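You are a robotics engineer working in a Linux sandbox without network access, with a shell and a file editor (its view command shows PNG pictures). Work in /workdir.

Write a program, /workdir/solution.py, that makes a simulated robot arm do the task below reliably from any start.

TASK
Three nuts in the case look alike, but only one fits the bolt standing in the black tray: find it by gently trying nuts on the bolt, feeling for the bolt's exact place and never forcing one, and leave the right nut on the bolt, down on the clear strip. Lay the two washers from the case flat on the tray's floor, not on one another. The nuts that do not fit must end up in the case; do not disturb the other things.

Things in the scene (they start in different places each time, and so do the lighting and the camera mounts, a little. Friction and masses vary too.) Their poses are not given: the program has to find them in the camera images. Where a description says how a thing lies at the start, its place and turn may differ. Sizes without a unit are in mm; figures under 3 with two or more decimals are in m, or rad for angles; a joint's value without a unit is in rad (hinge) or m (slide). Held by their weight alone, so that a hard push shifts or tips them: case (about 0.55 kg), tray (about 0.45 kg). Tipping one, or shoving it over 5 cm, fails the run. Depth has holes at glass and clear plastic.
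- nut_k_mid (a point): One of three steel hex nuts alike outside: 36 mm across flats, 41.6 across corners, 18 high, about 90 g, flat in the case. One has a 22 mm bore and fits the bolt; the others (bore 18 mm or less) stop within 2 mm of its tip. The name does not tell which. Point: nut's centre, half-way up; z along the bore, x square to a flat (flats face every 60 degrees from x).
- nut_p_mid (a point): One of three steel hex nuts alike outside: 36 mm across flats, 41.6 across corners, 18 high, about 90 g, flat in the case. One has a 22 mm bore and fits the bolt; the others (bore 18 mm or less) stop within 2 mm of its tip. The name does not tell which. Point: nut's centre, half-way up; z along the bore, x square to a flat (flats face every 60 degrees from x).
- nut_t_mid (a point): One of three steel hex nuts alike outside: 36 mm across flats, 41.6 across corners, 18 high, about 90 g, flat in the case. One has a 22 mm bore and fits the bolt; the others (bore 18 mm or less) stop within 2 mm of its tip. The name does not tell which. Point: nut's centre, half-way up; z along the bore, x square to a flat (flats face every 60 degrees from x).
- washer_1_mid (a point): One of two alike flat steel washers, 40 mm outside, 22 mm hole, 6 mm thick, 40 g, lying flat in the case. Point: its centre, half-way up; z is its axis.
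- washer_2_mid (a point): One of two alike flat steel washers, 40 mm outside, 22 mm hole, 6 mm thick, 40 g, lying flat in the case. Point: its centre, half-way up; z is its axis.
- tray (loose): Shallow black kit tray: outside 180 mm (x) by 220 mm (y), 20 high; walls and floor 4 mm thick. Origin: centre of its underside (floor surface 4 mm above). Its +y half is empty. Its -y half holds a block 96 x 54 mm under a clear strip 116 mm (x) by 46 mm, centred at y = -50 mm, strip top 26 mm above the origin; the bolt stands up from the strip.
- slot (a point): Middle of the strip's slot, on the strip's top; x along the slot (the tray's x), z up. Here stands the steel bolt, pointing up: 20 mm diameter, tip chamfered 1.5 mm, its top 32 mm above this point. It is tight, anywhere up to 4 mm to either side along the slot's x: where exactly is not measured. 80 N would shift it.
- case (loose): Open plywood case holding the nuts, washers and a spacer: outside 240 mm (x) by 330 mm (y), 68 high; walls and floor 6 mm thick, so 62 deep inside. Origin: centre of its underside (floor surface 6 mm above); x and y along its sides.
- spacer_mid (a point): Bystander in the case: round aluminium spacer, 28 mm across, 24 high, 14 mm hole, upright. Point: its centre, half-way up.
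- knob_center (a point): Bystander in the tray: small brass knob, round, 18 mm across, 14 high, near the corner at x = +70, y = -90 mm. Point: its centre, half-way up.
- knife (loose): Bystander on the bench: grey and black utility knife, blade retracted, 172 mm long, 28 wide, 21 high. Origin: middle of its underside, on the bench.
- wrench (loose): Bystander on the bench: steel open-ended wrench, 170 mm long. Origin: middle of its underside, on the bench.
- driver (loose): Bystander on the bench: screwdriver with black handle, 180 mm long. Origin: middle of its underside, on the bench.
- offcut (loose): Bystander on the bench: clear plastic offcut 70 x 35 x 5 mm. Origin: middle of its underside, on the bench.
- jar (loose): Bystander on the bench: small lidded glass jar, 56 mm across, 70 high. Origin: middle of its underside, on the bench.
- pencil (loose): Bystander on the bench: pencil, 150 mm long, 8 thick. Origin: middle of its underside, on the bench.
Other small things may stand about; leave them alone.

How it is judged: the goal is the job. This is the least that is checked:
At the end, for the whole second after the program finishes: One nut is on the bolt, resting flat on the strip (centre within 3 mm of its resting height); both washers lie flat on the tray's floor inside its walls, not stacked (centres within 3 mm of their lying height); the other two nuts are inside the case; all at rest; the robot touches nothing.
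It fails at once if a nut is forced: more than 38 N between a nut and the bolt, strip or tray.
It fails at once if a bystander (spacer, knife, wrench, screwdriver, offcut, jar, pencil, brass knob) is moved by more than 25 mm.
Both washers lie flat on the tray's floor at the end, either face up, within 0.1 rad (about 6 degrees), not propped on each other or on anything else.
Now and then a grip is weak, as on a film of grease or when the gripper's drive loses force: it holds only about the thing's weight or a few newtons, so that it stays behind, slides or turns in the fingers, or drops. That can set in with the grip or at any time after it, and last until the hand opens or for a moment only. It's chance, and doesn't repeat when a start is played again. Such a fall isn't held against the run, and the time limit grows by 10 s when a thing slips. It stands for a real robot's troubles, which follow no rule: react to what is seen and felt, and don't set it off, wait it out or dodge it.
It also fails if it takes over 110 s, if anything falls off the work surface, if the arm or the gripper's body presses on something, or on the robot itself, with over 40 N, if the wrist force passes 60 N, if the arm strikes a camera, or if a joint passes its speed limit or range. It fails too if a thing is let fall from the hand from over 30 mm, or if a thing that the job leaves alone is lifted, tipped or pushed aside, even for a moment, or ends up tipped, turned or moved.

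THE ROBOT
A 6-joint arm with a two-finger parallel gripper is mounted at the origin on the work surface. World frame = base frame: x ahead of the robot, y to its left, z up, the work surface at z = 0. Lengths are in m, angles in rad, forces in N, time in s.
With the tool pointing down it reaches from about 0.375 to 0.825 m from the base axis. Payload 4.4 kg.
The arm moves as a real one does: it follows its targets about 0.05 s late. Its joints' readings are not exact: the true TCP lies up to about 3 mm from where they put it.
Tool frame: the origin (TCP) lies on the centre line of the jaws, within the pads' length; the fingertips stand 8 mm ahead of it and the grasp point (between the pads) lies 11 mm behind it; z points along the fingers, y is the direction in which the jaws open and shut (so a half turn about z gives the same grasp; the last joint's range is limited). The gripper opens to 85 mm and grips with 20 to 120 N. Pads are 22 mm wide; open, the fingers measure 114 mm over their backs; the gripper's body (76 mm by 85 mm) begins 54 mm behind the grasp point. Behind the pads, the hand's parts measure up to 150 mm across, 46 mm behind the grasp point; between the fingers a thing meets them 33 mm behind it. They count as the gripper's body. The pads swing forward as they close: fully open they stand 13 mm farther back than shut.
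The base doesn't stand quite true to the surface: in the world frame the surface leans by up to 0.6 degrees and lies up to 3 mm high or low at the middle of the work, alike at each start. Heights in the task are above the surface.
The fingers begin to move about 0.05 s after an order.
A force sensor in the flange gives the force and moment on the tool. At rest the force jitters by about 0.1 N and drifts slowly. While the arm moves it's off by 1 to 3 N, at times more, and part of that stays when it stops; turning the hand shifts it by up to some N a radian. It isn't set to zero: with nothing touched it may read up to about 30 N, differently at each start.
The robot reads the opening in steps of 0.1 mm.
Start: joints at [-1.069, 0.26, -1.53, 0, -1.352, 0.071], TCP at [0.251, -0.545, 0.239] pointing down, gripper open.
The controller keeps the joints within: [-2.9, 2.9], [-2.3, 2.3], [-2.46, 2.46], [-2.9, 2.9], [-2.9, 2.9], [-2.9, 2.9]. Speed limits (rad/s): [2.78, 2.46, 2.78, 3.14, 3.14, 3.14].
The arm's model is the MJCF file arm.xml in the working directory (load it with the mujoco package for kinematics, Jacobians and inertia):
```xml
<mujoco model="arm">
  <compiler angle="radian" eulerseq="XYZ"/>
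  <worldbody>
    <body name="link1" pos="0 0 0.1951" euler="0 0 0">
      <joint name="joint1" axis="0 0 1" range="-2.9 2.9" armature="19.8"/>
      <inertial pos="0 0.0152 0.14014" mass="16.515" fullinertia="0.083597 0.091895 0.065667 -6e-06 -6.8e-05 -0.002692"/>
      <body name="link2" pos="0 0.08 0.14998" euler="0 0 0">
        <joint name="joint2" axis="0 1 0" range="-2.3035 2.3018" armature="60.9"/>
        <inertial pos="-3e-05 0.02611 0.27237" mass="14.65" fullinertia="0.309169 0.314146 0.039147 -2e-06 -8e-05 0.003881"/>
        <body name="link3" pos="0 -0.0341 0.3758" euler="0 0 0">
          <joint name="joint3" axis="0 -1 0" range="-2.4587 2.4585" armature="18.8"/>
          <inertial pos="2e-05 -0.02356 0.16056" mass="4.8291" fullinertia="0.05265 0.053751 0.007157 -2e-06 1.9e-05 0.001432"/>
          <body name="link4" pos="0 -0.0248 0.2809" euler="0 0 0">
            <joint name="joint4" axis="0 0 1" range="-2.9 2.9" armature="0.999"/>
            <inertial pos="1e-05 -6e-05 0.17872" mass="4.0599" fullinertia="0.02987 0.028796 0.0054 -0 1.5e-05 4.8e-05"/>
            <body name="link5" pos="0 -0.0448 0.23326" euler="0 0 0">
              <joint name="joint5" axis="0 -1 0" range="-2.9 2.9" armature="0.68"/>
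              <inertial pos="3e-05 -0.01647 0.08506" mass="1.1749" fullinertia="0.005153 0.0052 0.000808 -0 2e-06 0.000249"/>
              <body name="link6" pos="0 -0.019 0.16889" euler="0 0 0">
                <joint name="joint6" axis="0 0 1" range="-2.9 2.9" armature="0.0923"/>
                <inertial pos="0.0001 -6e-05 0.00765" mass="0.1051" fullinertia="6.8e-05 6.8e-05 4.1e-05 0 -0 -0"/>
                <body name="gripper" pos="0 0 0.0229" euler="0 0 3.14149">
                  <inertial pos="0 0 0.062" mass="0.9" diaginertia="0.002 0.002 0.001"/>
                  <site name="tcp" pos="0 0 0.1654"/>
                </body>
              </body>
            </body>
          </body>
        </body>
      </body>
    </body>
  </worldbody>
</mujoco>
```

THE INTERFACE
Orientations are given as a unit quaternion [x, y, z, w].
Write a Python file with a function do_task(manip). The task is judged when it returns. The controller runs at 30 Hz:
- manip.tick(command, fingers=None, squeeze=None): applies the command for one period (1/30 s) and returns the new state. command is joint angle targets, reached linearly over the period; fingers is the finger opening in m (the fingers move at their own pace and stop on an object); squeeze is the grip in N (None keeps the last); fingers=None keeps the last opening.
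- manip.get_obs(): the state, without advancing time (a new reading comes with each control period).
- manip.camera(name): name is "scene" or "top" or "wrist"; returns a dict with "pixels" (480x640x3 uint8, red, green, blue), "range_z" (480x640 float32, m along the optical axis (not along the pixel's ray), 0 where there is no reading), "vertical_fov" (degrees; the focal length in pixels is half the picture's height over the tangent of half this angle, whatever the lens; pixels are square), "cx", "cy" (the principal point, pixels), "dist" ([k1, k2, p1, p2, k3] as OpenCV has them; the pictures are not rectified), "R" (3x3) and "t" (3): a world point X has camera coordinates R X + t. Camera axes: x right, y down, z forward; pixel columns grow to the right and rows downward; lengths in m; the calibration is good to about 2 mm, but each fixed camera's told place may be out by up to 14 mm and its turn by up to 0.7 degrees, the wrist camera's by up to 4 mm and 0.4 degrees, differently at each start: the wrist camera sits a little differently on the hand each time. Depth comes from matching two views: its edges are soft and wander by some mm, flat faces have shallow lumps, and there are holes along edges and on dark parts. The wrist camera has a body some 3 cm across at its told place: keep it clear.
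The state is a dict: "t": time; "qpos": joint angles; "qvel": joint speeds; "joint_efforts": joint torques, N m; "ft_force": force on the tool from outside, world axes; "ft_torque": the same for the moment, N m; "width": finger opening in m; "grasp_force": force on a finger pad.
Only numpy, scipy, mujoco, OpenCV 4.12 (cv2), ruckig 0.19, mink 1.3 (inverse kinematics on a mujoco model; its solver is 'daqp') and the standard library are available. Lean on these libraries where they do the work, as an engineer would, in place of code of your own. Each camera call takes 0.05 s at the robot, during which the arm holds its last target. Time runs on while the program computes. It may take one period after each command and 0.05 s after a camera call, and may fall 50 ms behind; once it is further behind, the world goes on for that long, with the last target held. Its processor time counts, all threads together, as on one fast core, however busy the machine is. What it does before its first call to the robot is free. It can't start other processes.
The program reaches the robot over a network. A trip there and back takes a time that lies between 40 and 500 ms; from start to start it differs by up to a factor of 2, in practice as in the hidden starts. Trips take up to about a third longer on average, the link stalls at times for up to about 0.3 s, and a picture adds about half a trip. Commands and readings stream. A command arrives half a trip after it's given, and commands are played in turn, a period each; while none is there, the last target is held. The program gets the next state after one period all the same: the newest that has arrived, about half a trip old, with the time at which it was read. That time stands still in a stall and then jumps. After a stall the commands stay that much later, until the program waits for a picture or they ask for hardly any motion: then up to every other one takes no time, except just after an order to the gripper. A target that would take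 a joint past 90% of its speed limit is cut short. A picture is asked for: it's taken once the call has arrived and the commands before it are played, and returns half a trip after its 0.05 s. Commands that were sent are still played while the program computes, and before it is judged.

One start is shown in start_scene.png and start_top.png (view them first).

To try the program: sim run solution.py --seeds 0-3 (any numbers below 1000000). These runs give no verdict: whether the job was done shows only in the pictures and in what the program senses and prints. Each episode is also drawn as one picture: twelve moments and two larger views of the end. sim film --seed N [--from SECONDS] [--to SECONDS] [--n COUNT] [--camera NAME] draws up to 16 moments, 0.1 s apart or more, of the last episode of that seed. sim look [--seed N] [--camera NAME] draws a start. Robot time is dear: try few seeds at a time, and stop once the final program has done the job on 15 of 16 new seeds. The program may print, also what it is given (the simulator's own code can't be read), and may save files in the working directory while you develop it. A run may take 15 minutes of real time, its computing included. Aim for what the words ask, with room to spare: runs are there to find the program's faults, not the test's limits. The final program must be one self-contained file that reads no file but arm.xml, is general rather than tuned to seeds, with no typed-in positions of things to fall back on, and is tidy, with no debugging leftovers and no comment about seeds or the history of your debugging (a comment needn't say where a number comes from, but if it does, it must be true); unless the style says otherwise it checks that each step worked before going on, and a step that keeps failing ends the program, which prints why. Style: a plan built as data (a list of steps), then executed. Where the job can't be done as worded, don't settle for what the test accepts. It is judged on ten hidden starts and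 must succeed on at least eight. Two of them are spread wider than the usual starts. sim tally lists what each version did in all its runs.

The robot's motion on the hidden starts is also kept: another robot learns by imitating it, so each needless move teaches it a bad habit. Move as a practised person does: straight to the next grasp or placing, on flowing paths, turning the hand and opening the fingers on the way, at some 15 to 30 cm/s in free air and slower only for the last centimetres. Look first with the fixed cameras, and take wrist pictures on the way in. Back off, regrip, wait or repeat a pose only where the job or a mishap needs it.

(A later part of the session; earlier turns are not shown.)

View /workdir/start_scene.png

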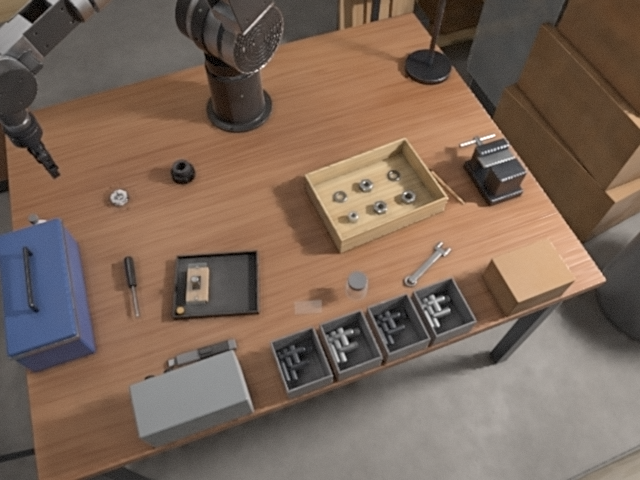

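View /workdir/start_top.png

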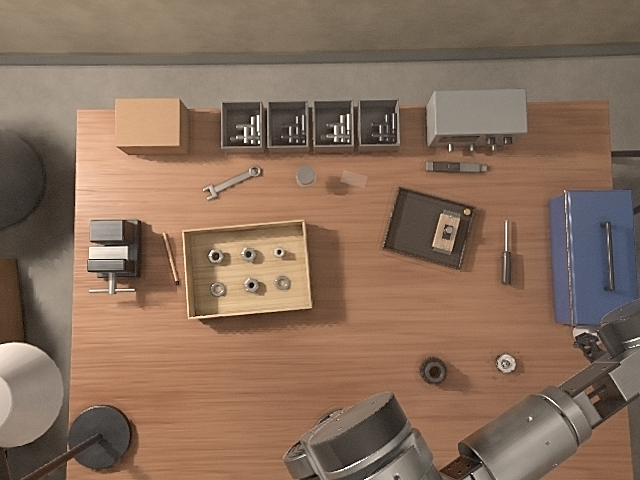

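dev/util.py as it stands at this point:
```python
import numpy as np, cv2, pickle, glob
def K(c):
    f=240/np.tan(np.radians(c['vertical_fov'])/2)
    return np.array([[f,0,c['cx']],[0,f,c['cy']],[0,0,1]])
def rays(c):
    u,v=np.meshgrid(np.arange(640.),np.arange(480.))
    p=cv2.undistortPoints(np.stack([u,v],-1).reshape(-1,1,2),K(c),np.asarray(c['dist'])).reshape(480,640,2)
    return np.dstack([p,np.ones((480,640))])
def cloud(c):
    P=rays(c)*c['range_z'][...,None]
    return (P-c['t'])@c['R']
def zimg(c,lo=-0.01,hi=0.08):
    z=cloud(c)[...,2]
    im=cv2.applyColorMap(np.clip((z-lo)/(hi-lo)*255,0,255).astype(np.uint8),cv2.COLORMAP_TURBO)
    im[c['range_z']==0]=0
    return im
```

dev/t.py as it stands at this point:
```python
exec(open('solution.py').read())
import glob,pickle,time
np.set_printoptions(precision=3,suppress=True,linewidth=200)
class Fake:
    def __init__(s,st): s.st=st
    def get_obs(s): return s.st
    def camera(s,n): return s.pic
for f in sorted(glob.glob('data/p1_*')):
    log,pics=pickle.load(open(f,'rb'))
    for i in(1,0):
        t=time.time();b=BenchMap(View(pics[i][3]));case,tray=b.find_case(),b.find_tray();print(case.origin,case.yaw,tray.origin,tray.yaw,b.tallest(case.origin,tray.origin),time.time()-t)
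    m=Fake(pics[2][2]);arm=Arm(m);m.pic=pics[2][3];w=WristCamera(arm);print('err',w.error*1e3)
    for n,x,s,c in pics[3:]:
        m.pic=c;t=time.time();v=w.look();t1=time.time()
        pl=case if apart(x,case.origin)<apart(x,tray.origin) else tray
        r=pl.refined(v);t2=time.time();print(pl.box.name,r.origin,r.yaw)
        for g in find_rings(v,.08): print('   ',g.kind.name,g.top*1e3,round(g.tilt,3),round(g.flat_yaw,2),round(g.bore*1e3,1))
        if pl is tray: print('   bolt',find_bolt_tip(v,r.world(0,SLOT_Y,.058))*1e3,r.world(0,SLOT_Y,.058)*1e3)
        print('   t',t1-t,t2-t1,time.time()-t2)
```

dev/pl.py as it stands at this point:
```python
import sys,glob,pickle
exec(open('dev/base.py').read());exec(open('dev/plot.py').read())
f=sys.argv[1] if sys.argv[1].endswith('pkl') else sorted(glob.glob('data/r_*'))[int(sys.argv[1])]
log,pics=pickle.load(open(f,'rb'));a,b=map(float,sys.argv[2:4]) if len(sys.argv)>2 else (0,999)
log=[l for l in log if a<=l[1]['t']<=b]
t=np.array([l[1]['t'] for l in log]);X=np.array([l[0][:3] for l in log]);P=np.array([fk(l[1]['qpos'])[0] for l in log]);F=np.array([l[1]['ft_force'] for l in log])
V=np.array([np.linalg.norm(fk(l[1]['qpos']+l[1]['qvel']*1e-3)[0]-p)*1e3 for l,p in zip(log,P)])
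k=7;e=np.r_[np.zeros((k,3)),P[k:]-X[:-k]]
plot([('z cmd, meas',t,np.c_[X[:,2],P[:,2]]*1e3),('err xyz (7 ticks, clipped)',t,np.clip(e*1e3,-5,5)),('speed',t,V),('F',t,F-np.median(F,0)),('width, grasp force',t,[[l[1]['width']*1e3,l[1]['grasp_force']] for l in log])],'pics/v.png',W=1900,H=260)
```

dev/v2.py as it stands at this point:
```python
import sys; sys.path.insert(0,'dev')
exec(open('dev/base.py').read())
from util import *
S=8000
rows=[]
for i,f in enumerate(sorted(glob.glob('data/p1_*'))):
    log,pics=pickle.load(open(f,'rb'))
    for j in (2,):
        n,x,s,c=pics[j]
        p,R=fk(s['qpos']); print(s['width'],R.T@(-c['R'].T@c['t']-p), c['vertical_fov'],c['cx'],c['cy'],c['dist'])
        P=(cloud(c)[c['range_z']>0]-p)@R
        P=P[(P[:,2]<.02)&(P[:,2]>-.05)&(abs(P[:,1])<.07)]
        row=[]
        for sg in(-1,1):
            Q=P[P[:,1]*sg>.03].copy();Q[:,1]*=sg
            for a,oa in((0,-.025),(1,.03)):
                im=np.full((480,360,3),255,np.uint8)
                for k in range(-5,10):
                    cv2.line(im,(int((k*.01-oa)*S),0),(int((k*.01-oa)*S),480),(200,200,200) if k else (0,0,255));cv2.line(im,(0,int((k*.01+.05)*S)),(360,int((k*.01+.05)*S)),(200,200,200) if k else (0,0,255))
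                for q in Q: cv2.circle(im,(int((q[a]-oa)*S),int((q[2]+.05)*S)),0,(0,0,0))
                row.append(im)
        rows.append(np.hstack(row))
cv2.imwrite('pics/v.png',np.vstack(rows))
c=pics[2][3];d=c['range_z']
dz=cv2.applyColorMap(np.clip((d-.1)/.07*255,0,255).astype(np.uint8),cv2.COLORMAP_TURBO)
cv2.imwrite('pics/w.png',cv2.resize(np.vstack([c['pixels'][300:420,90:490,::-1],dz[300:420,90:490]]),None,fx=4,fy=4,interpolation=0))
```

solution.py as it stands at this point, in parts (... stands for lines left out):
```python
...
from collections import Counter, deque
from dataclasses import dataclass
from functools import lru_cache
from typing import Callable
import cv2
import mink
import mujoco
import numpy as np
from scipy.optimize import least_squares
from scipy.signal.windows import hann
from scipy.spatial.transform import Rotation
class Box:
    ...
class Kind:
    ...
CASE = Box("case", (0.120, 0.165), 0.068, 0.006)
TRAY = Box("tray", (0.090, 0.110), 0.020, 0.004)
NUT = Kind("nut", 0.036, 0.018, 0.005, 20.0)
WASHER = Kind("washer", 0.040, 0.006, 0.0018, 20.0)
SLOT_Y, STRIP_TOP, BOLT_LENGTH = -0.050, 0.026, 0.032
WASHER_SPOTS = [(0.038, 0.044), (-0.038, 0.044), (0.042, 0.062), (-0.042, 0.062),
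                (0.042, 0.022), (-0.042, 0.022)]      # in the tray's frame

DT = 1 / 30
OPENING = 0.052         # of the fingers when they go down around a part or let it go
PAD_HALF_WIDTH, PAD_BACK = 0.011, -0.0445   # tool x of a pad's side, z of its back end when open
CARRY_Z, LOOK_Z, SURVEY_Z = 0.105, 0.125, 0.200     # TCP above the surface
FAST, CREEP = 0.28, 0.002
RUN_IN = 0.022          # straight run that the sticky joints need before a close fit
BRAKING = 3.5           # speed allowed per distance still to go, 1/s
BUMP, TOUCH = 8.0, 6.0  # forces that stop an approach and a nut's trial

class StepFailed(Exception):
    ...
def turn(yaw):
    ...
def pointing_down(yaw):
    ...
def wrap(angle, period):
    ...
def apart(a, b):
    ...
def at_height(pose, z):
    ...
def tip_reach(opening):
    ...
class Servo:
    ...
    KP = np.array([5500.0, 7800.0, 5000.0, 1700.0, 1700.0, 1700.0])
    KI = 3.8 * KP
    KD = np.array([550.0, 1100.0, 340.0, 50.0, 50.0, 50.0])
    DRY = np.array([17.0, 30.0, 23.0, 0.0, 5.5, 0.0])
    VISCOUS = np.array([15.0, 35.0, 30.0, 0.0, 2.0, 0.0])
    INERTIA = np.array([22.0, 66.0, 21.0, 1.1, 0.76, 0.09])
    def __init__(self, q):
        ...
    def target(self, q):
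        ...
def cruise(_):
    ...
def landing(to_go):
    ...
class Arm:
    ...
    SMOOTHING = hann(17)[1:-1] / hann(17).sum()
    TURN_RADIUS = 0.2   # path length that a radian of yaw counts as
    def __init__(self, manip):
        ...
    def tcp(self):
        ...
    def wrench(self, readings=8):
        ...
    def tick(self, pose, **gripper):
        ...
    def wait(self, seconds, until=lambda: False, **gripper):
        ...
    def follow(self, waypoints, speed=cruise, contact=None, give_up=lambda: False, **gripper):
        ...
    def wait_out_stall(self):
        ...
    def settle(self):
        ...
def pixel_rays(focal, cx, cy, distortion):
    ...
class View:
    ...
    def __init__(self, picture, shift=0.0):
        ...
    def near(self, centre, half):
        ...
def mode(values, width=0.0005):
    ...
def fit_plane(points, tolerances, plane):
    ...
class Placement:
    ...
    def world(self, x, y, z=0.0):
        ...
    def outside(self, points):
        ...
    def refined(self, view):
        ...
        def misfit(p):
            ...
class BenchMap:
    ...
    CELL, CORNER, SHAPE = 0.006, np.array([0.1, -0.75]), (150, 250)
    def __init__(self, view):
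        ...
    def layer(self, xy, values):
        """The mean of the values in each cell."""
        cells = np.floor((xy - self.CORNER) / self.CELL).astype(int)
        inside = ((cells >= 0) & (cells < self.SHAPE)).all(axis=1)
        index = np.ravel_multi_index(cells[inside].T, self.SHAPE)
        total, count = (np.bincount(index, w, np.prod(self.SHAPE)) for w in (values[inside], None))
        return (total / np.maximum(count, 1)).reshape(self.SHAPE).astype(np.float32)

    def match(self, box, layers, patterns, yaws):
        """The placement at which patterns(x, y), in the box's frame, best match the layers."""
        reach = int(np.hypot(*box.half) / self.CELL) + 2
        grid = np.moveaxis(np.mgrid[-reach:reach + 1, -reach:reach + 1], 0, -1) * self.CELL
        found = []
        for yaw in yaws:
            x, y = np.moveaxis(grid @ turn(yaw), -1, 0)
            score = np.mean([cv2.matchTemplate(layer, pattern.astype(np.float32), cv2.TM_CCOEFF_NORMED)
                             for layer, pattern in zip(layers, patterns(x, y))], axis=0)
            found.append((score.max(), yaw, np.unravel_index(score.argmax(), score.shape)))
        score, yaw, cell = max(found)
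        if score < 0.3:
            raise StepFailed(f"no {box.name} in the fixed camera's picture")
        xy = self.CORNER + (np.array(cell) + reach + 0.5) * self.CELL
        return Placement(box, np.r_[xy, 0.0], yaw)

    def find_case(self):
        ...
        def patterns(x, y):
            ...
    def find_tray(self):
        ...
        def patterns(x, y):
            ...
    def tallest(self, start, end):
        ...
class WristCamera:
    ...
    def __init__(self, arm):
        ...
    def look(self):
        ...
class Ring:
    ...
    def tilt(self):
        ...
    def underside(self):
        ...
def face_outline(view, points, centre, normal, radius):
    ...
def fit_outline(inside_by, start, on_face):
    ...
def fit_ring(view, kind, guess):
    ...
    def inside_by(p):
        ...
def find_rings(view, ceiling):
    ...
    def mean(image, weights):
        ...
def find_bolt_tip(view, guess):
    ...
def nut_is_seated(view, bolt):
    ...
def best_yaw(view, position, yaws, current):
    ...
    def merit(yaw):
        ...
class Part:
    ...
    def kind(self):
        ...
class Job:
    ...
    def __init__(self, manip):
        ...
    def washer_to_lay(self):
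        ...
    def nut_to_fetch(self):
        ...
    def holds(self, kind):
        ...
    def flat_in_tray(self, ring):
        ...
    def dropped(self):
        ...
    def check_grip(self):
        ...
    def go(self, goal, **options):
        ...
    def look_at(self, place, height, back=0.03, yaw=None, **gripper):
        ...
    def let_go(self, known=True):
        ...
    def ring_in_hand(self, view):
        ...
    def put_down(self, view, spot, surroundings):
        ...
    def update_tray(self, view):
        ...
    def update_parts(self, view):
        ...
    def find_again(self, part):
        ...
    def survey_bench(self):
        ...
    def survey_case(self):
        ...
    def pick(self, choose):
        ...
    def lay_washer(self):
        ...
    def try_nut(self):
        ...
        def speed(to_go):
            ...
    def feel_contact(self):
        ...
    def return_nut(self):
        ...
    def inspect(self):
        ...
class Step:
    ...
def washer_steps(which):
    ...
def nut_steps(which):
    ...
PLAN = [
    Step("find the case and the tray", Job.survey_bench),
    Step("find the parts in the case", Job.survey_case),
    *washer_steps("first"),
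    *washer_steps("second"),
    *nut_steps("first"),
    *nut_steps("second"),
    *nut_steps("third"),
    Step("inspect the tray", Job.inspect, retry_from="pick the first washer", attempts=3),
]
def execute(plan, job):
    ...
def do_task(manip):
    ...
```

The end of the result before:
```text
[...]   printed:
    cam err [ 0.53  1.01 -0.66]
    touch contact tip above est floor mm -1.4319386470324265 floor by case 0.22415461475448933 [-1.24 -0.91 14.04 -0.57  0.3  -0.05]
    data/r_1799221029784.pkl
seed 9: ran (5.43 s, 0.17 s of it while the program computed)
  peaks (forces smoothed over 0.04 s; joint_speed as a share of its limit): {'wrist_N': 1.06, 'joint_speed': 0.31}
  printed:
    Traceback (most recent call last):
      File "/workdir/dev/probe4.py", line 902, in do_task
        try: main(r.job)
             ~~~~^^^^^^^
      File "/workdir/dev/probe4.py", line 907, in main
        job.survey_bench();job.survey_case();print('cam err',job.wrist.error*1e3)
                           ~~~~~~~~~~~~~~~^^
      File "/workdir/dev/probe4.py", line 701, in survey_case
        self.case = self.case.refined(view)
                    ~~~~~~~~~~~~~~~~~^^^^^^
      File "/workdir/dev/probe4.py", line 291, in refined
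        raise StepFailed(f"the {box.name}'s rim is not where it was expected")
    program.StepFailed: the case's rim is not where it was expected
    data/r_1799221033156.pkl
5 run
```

```bash
cd /workdir; cat > dev/t.py <<'E'
import sys;sys.path.insert(0,'dev')
import util
exec(open('solution.py').read())
import glob,pickle,time
np.set_printoptions(precision=3,suppress=True,linewidth=200)
rows=[]
for f in ['data/r_1799221021326.pkl','data/r_1799221033156.pkl']:
    log,pics=pickle.load(open(f,'rb'))
    b=BenchMap(View(pics[0][3]));case,tray=b.find_case(),b.find_tray();print(case,tray)
    rows.append(np.hstack([pics[0][3]['pixels'][...,::-1],util.zimg(pics[0][3]),pics[2][3]['pixels'][...,::-1]]))
cv2.imwrite('pics/v.png',np.vstack(rows))
E
python dev/t.py
```

View /workdir/pics/v.png

```text
Placement(box=Box(name='case', half=(0.12, 0.165), height=0.068, wall=0.006), origin=array([0.349, 0.249, 0.   ]), yaw=np.float64(1.0821041362364843)) Placement(box=Box(name='tray', half=(0.09, 0.11), height=0.02, wall=0.004), origin=array([0.613, 0.195, 0.   ]), yaw=np.float64(-0.3490658503988659))
Placement(box=Box(name='case', half=(0.12, 0.165), height=0.068, wall=0.006), origin=array([0.361, 0.237, 0.   ]), yaw=np.float64(1.4311699866353502)) Placement(box=Box(name='tray', half=(0.09, 0.11), height=0.02, wall=0.004), origin=array([0.613, 0.225, 0.   ]), yaw=np.float64(0.3490658503988659))
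```

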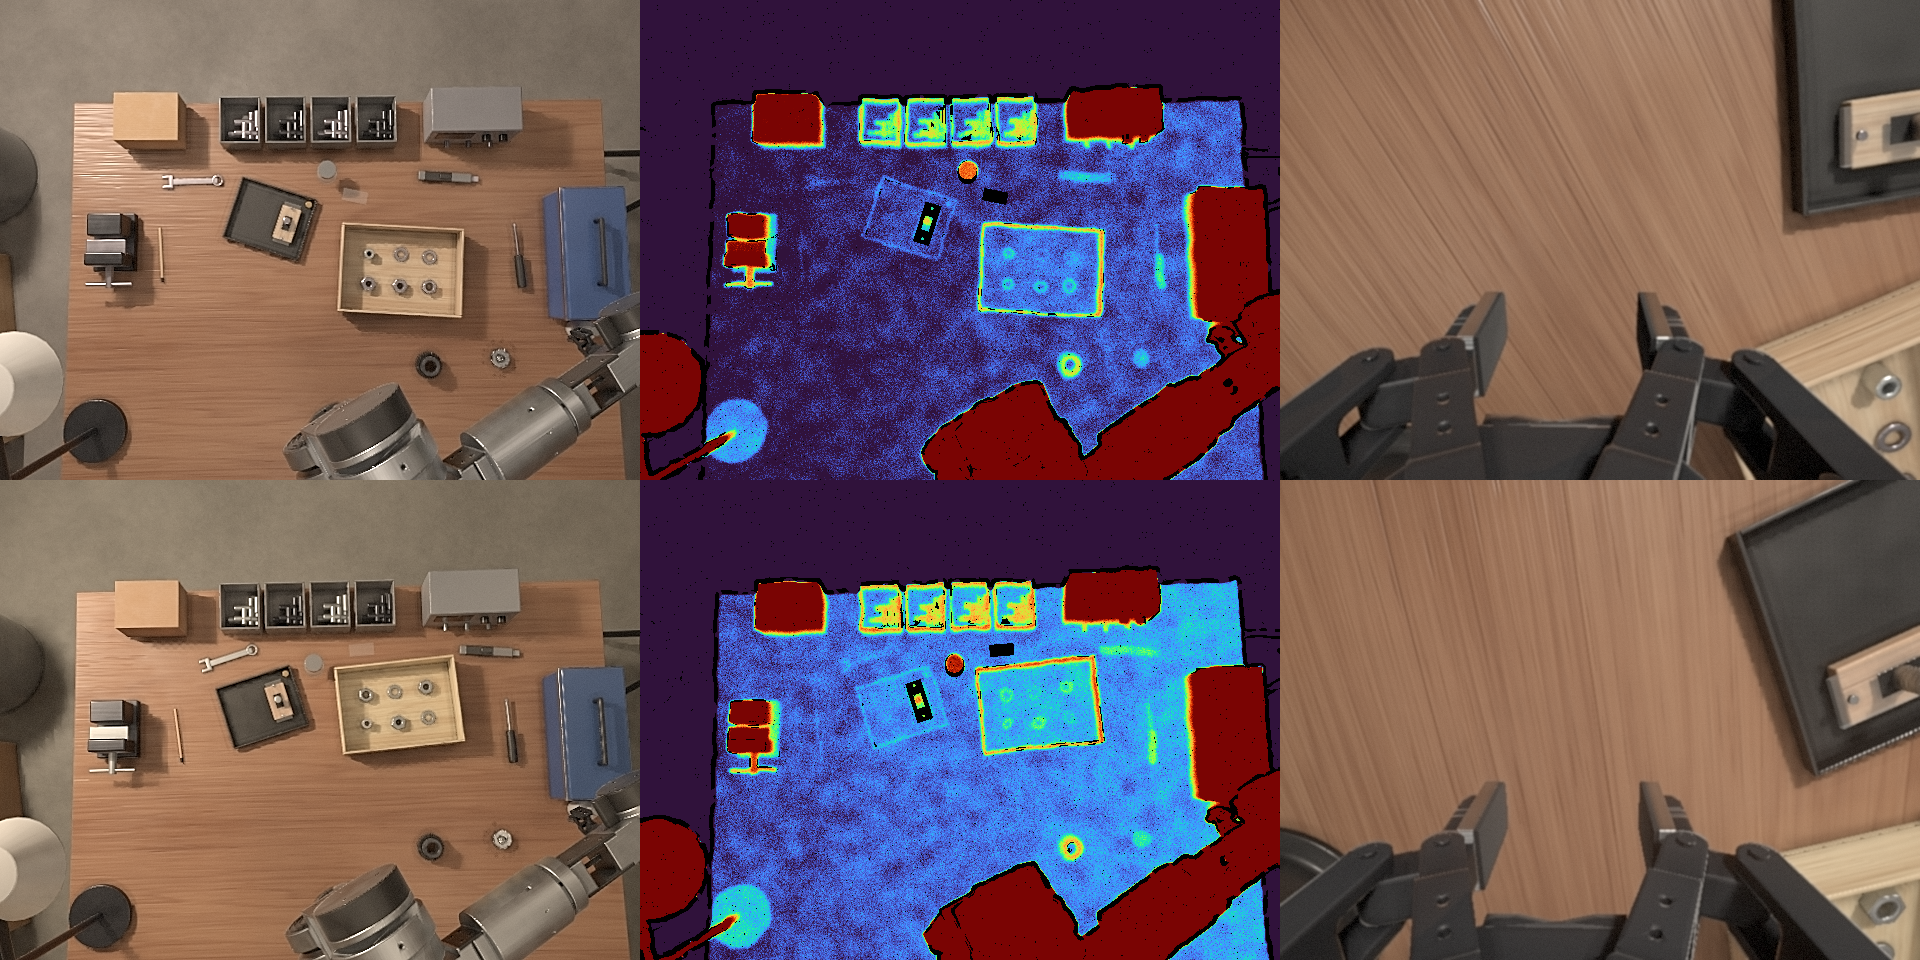

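```bash
cd /workdir; python - <<'E'
s=open('solution.py').read()
s=s.replace("0.011, -0.0445 ","0.011, -0.0437 ")
s=s.replace('''        """The mean of the values in each cell."""''','''        """The mean of the values in each cell, over a faint chequer so that no patch is blank."""''')
s=s.replace('''        return (total / np.maximum(count, 1)).reshape(self.SHAPE).astype(np.float32)''','''        chequer = 0.05 * (np.indices(self.SHAPE).sum(axis=0) % 2)
        return ((total / np.maximum(count, 1)).reshape(self.SHAPE) + chequer).astype(np.float32)''')
open('solution.py','w').write(s)
E
cat > dev/tb.py <<'E'
exec(open('solution.py').read().replace("        if score < 0.3:","        print('%.2f'%score,end=' ')\n        if score < 0.3:"))
import glob,pickle,time
np.set_printoptions(precision=3,suppress=True,linewidth=200)
for f in sorted(glob.glob('data/r_*')+glob.glob('data/p1_*')):
    log,pics=pickle.load(open(f,'rb'))
    for p in pics:
        if p[0]!='wrist':
            b=BenchMap(View(p[3]));case,tray=b.find_case(),b.find_tray();print(p[0],case.origin,round(case.yaw,2),tray.origin,round(tray.yaw,2),round(b.tallest(case.origin,tray.origin),3))
E
python dev/tb.py; cat solution.py dev/rec.py > dev/full.py; sim run dev/full.py --seeds 5; python dev/pl.py -1
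```

View /workdir/pics/v.png

```text
0.69 0.86 top [ 0.475 -0.165  0.   ] 0.17 [0.541 0.351 0.   ] -0.07 0.055
0.61 0.85 scene [ 0.487 -0.189  0.   ] 0.17 [0.559 0.333 0.   ] -0.07 0.062
0.81 0.87 top [ 0.523 -0.207  0.   ] 0.03 [0.493 0.279 0.   ] -0.21 0.056
0.69 0.79 scene [ 0.517 -0.195  0.   ] 0.03 [0.499 0.291 0.   ] -0.21 0.06
0.68 0.88 top [0.451 0.303 0.   ] -0.1 [ 0.451 -0.249  0.   ] -0.35 0.057
0.66 0.84 scene [0.421 0.321 0.   ] -0.1 [ 0.433 -0.237  0.   ] -0.35 0.058
0.68 0.88 top [0.451 0.303 0.   ] -0.1 [ 0.451 -0.249  0.   ] -0.35 0.057
0.71 0.84 top [ 0.463 -0.159  0.   ] -0.1 [0.613 0.195 0.   ] -0.35 0.056
0.72 0.86 top [ 0.505 -0.159  0.   ] -0.1 [0.571 0.261 0.   ] 0.21 0.056
0.60 0.81 top [0.535 0.147 0.   ] -0.03 [ 0.625 -0.207  0.   ] -0.07 0.058
0.60 0.85 top [0.481 0.129 0.   ] 0.1 [ 0.493 -0.201  0.   ] -0.07 0.056
0.67 0.81 top [ 0.607 -0.153  0.   ] 0.03 [0.613 0.225 0.   ] 0.35 0.055
seed 5: ran (39.93 s, 0.86 s of it while the program computed)
  peaks (forces smoothed over 0.04 s; joint_speed as a share of its limit): {'wrist_N': 16.08, 'joint_speed': 0.45}
  printed:
      0.0 s  done: find the case and the tray
      3.0 s  done: find the parts in the case
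      5.8 s  done: pick the first washer
     10.4 s  done: lay the first washer in the tray
     14.4 s  done: pick the second washer
     20.0 s  done: lay the second washer in the tray
     24.1 s  done: pick the first nut
     25.3 s  failed: try the first nut on the bolt: the nut slipped from the fingers
     28.6 s  done: pick the first nut
     36.9 s  done: try the first nut on the bolt
     37.9 s  done: inspect the tray
    The job is done.
    data/r_1799221143771.pkl
seed 5 drawn, picture: /workdir/pics/film_14_5.png
1 run
```

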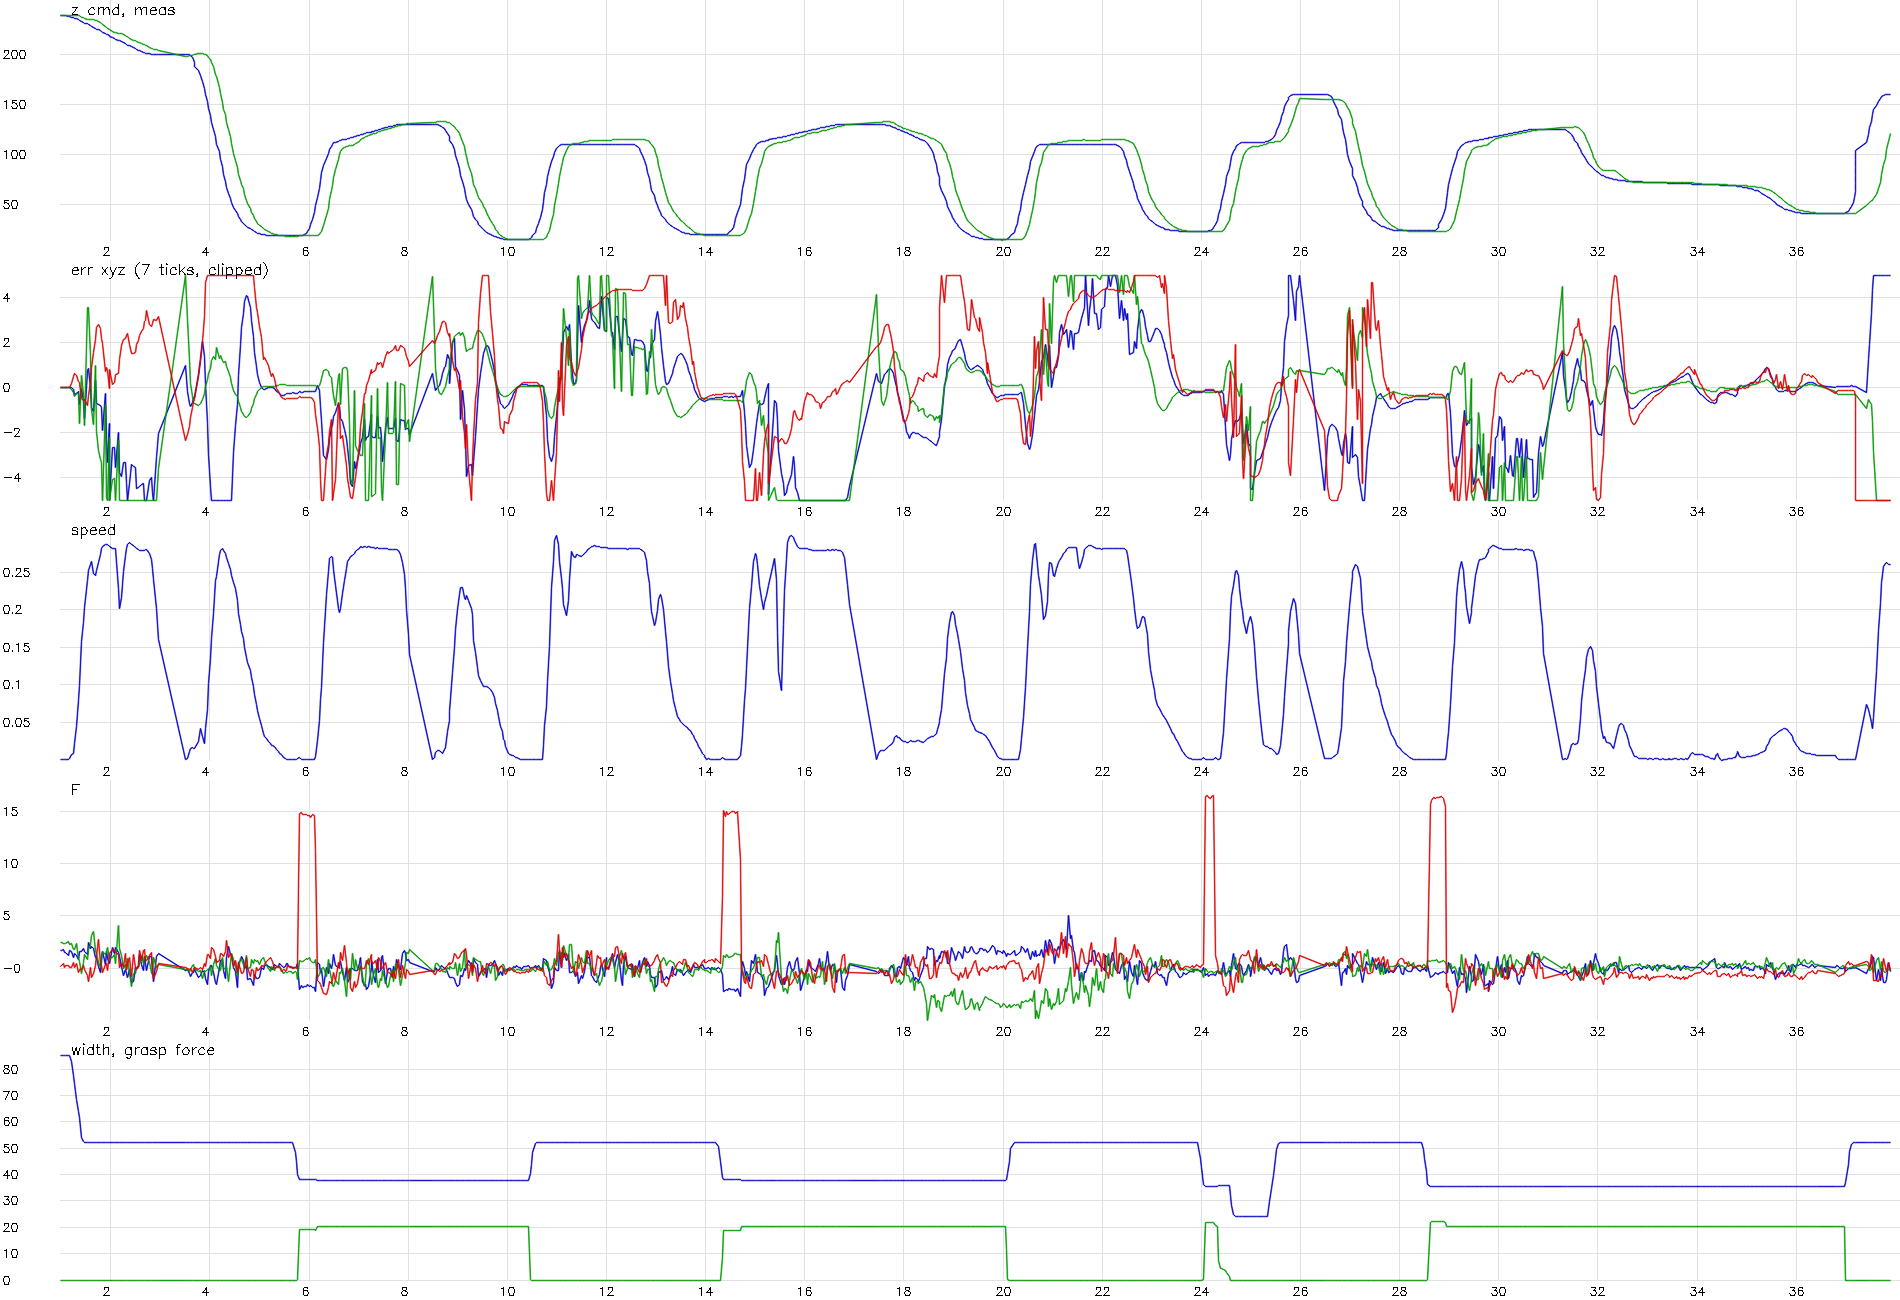

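View /workdir/pics/film_14_5.png

```bash
cd /workdir; cat > dev/pp.py <<'E'
import sys;sys.path.insert(0,'dev')
from util import *
f=sys.argv[1] if sys.argv[1].endswith('pkl') else sorted(glob.glob('data/r_*'))[int(sys.argv[1])]
log,pics=pickle.load(open(f,'rb'));ims=[]
for i,(n,k,s,c) in enumerate(pics):
    if i==1: continue
    im=c['pixels'][...,::-1].copy();cv2.putText(im,'%d t=%.1f'%(i,s['t']),(5,20),0,.7,(0,255,255),2);ims.append(im)
while len(ims)%3: ims.append(0*ims[0])
cv2.imwrite('pics/w.png',np.vstack([np.hstack(ims[i:i+3]) for i in range(0,len(ims),3)]))
E
python dev/pp.py -1; python - <<'E'
import pickle,glob
log,pics=pickle.load(open(sorted(glob.glob('/workdir/data/r_*'))[-1],'rb'))
import numpy as np
print([(round(l[1]['t'],1),np.round(l[0][3],2)) for l in log[::25]])
print([(round(l[1]['t'],2),round(l[1]['width']*1e3,1),round(l[1]['grasp_force'],1),round(l[0][2]*1e3)) for l in log if 24<l[1]['t']<24.8])
E
```

View /workdir/pics/w.png

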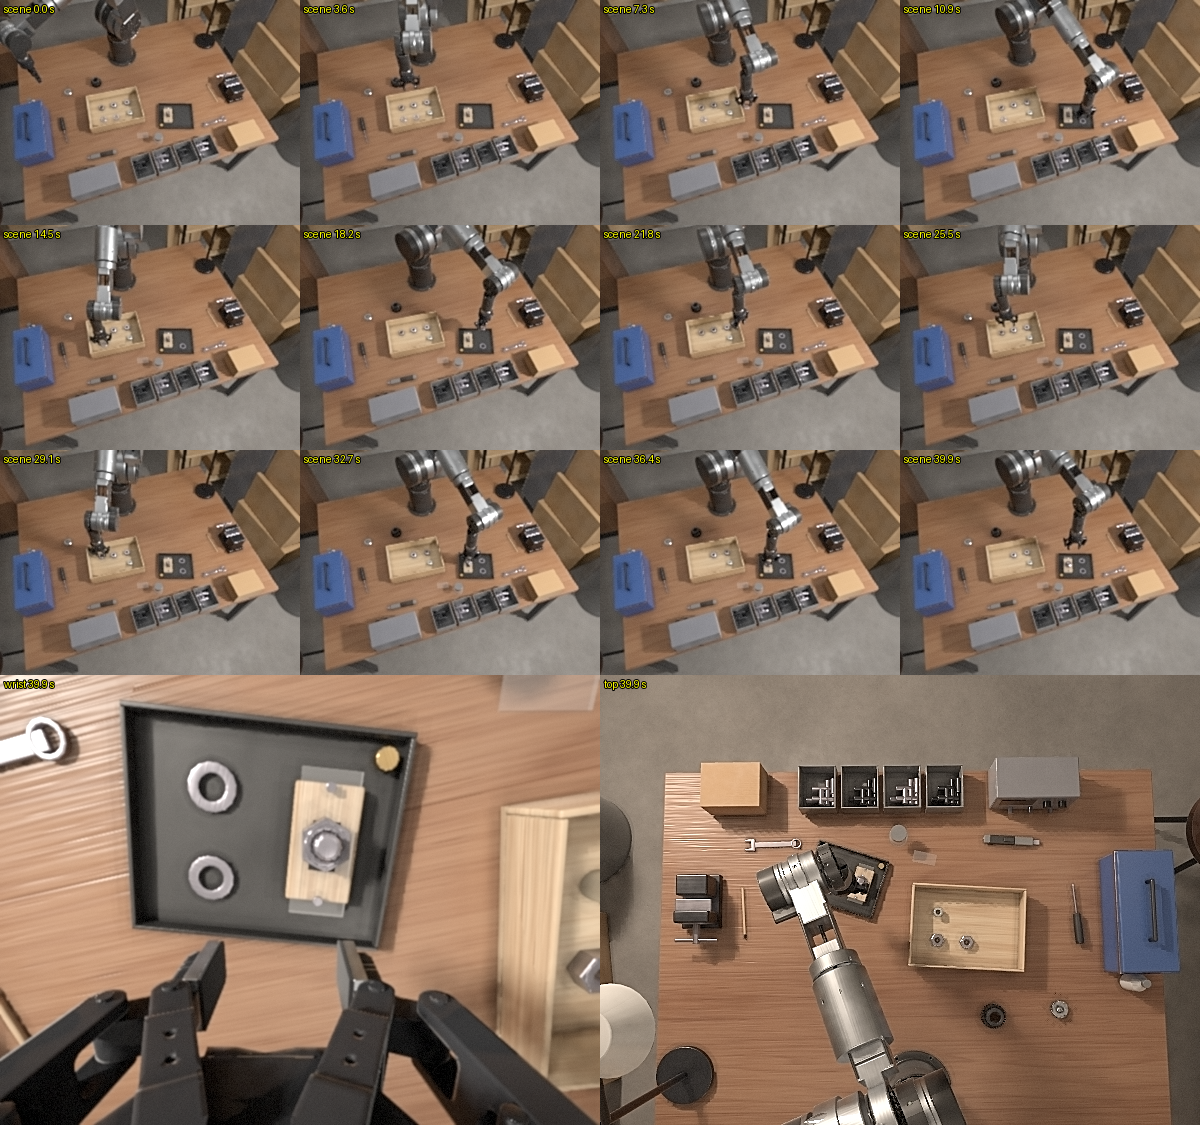

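```text
[(1.0, np.float64(-1.14)), (1.8, np.float64(-0.71)), (2.6, np.float64(-0.16)), (4.0, np.float64(-0.1)), (4.8, np.float64(-0.1)), (5.7, np.float64(-0.1)), (6.5, np.float64(-0.1)), (7.3, np.float64(-0.1)), (8.6, np.float64(-0.1)), (9.4, np.float64(-0.1)), (10.3, np.float64(-0.1)), (11.1, np.float64(-0.1)), (11.9, np.float64(-0.1)), (12.8, np.float64(-0.1)), (13.6, np.float64(-0.1)), (14.4, np.float64(-0.1)), (15.3, np.float64(-0.1)), (16.1, np.float64(-0.1)), (17.4, np.float64(-0.1)), (18.3, np.float64(0.78)), (19.1, np.float64(1.2)), (19.9, np.float64(1.2)), (20.8, np.float64(1.06)), (21.6, np.float64(0.43)), (22.4, np.float64(-0.17)), (23.3, np.float64(-0.2)), (24.1, np.float64(-0.2)), (24.9, np.float64(-0.2)), (25.8, np.float64(-0.2)), (27.1, np.float64(-0.22)), (27.9, np.float64(-0.22)), (28.8, np.float64(-0.22)), (29.6, np.float64(-0.22)), (30.4, np.float64(-0.22)), (31.6, np.float64(-0.22)), (32.4, np.float64(-0.22)), (33.2, np.float64(-0.22)), (34.1, np.float64(-0.22)), (34.9, np.float64(-0.22)), (35.7, np.float64(-0.22)), (36.9, np.float64(-0.22)), (37.7, np.float64(-0.22))]
[(24.01, 42.5, 0.0, 24), (24.05, 36.2, 0.2, 24), (24.09, 35.5, 21.9, 24), (24.12, 35.5, 21.9, 24), (24.15, 35.5, 21.9, 24), (24.19, 35.5, 21.9, 24), (24.22, 35.5, 21.9, 25), (24.24, 35.5, 21.9, 27), (24.27, 35.4, 20.6, 30), (24.32, 35.4, 20.5, 35), (24.35, 35.8, 7.2, 40), (24.38, 35.9, 4.4, 46), (24.41, 35.9, 4.3, 53), (24.44, 35.9, 3.9, 61), (24.49, 35.9, 3.5, 70), (24.52, 35.9, 3.0, 78), (24.56, 35.9, 1.2, 86), (24.59, 32.2, 0.0, 92), (24.62, 28.2, 0.0, 98), (24.64, 24.9, 0.0, 103), (24.69, 24.0, 0.0, 106), (24.71, 24.0, 0.0, 109), (24.74, 24.0, 0.0, 110), (24.77, 24.0, 0.0, 111)]
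```

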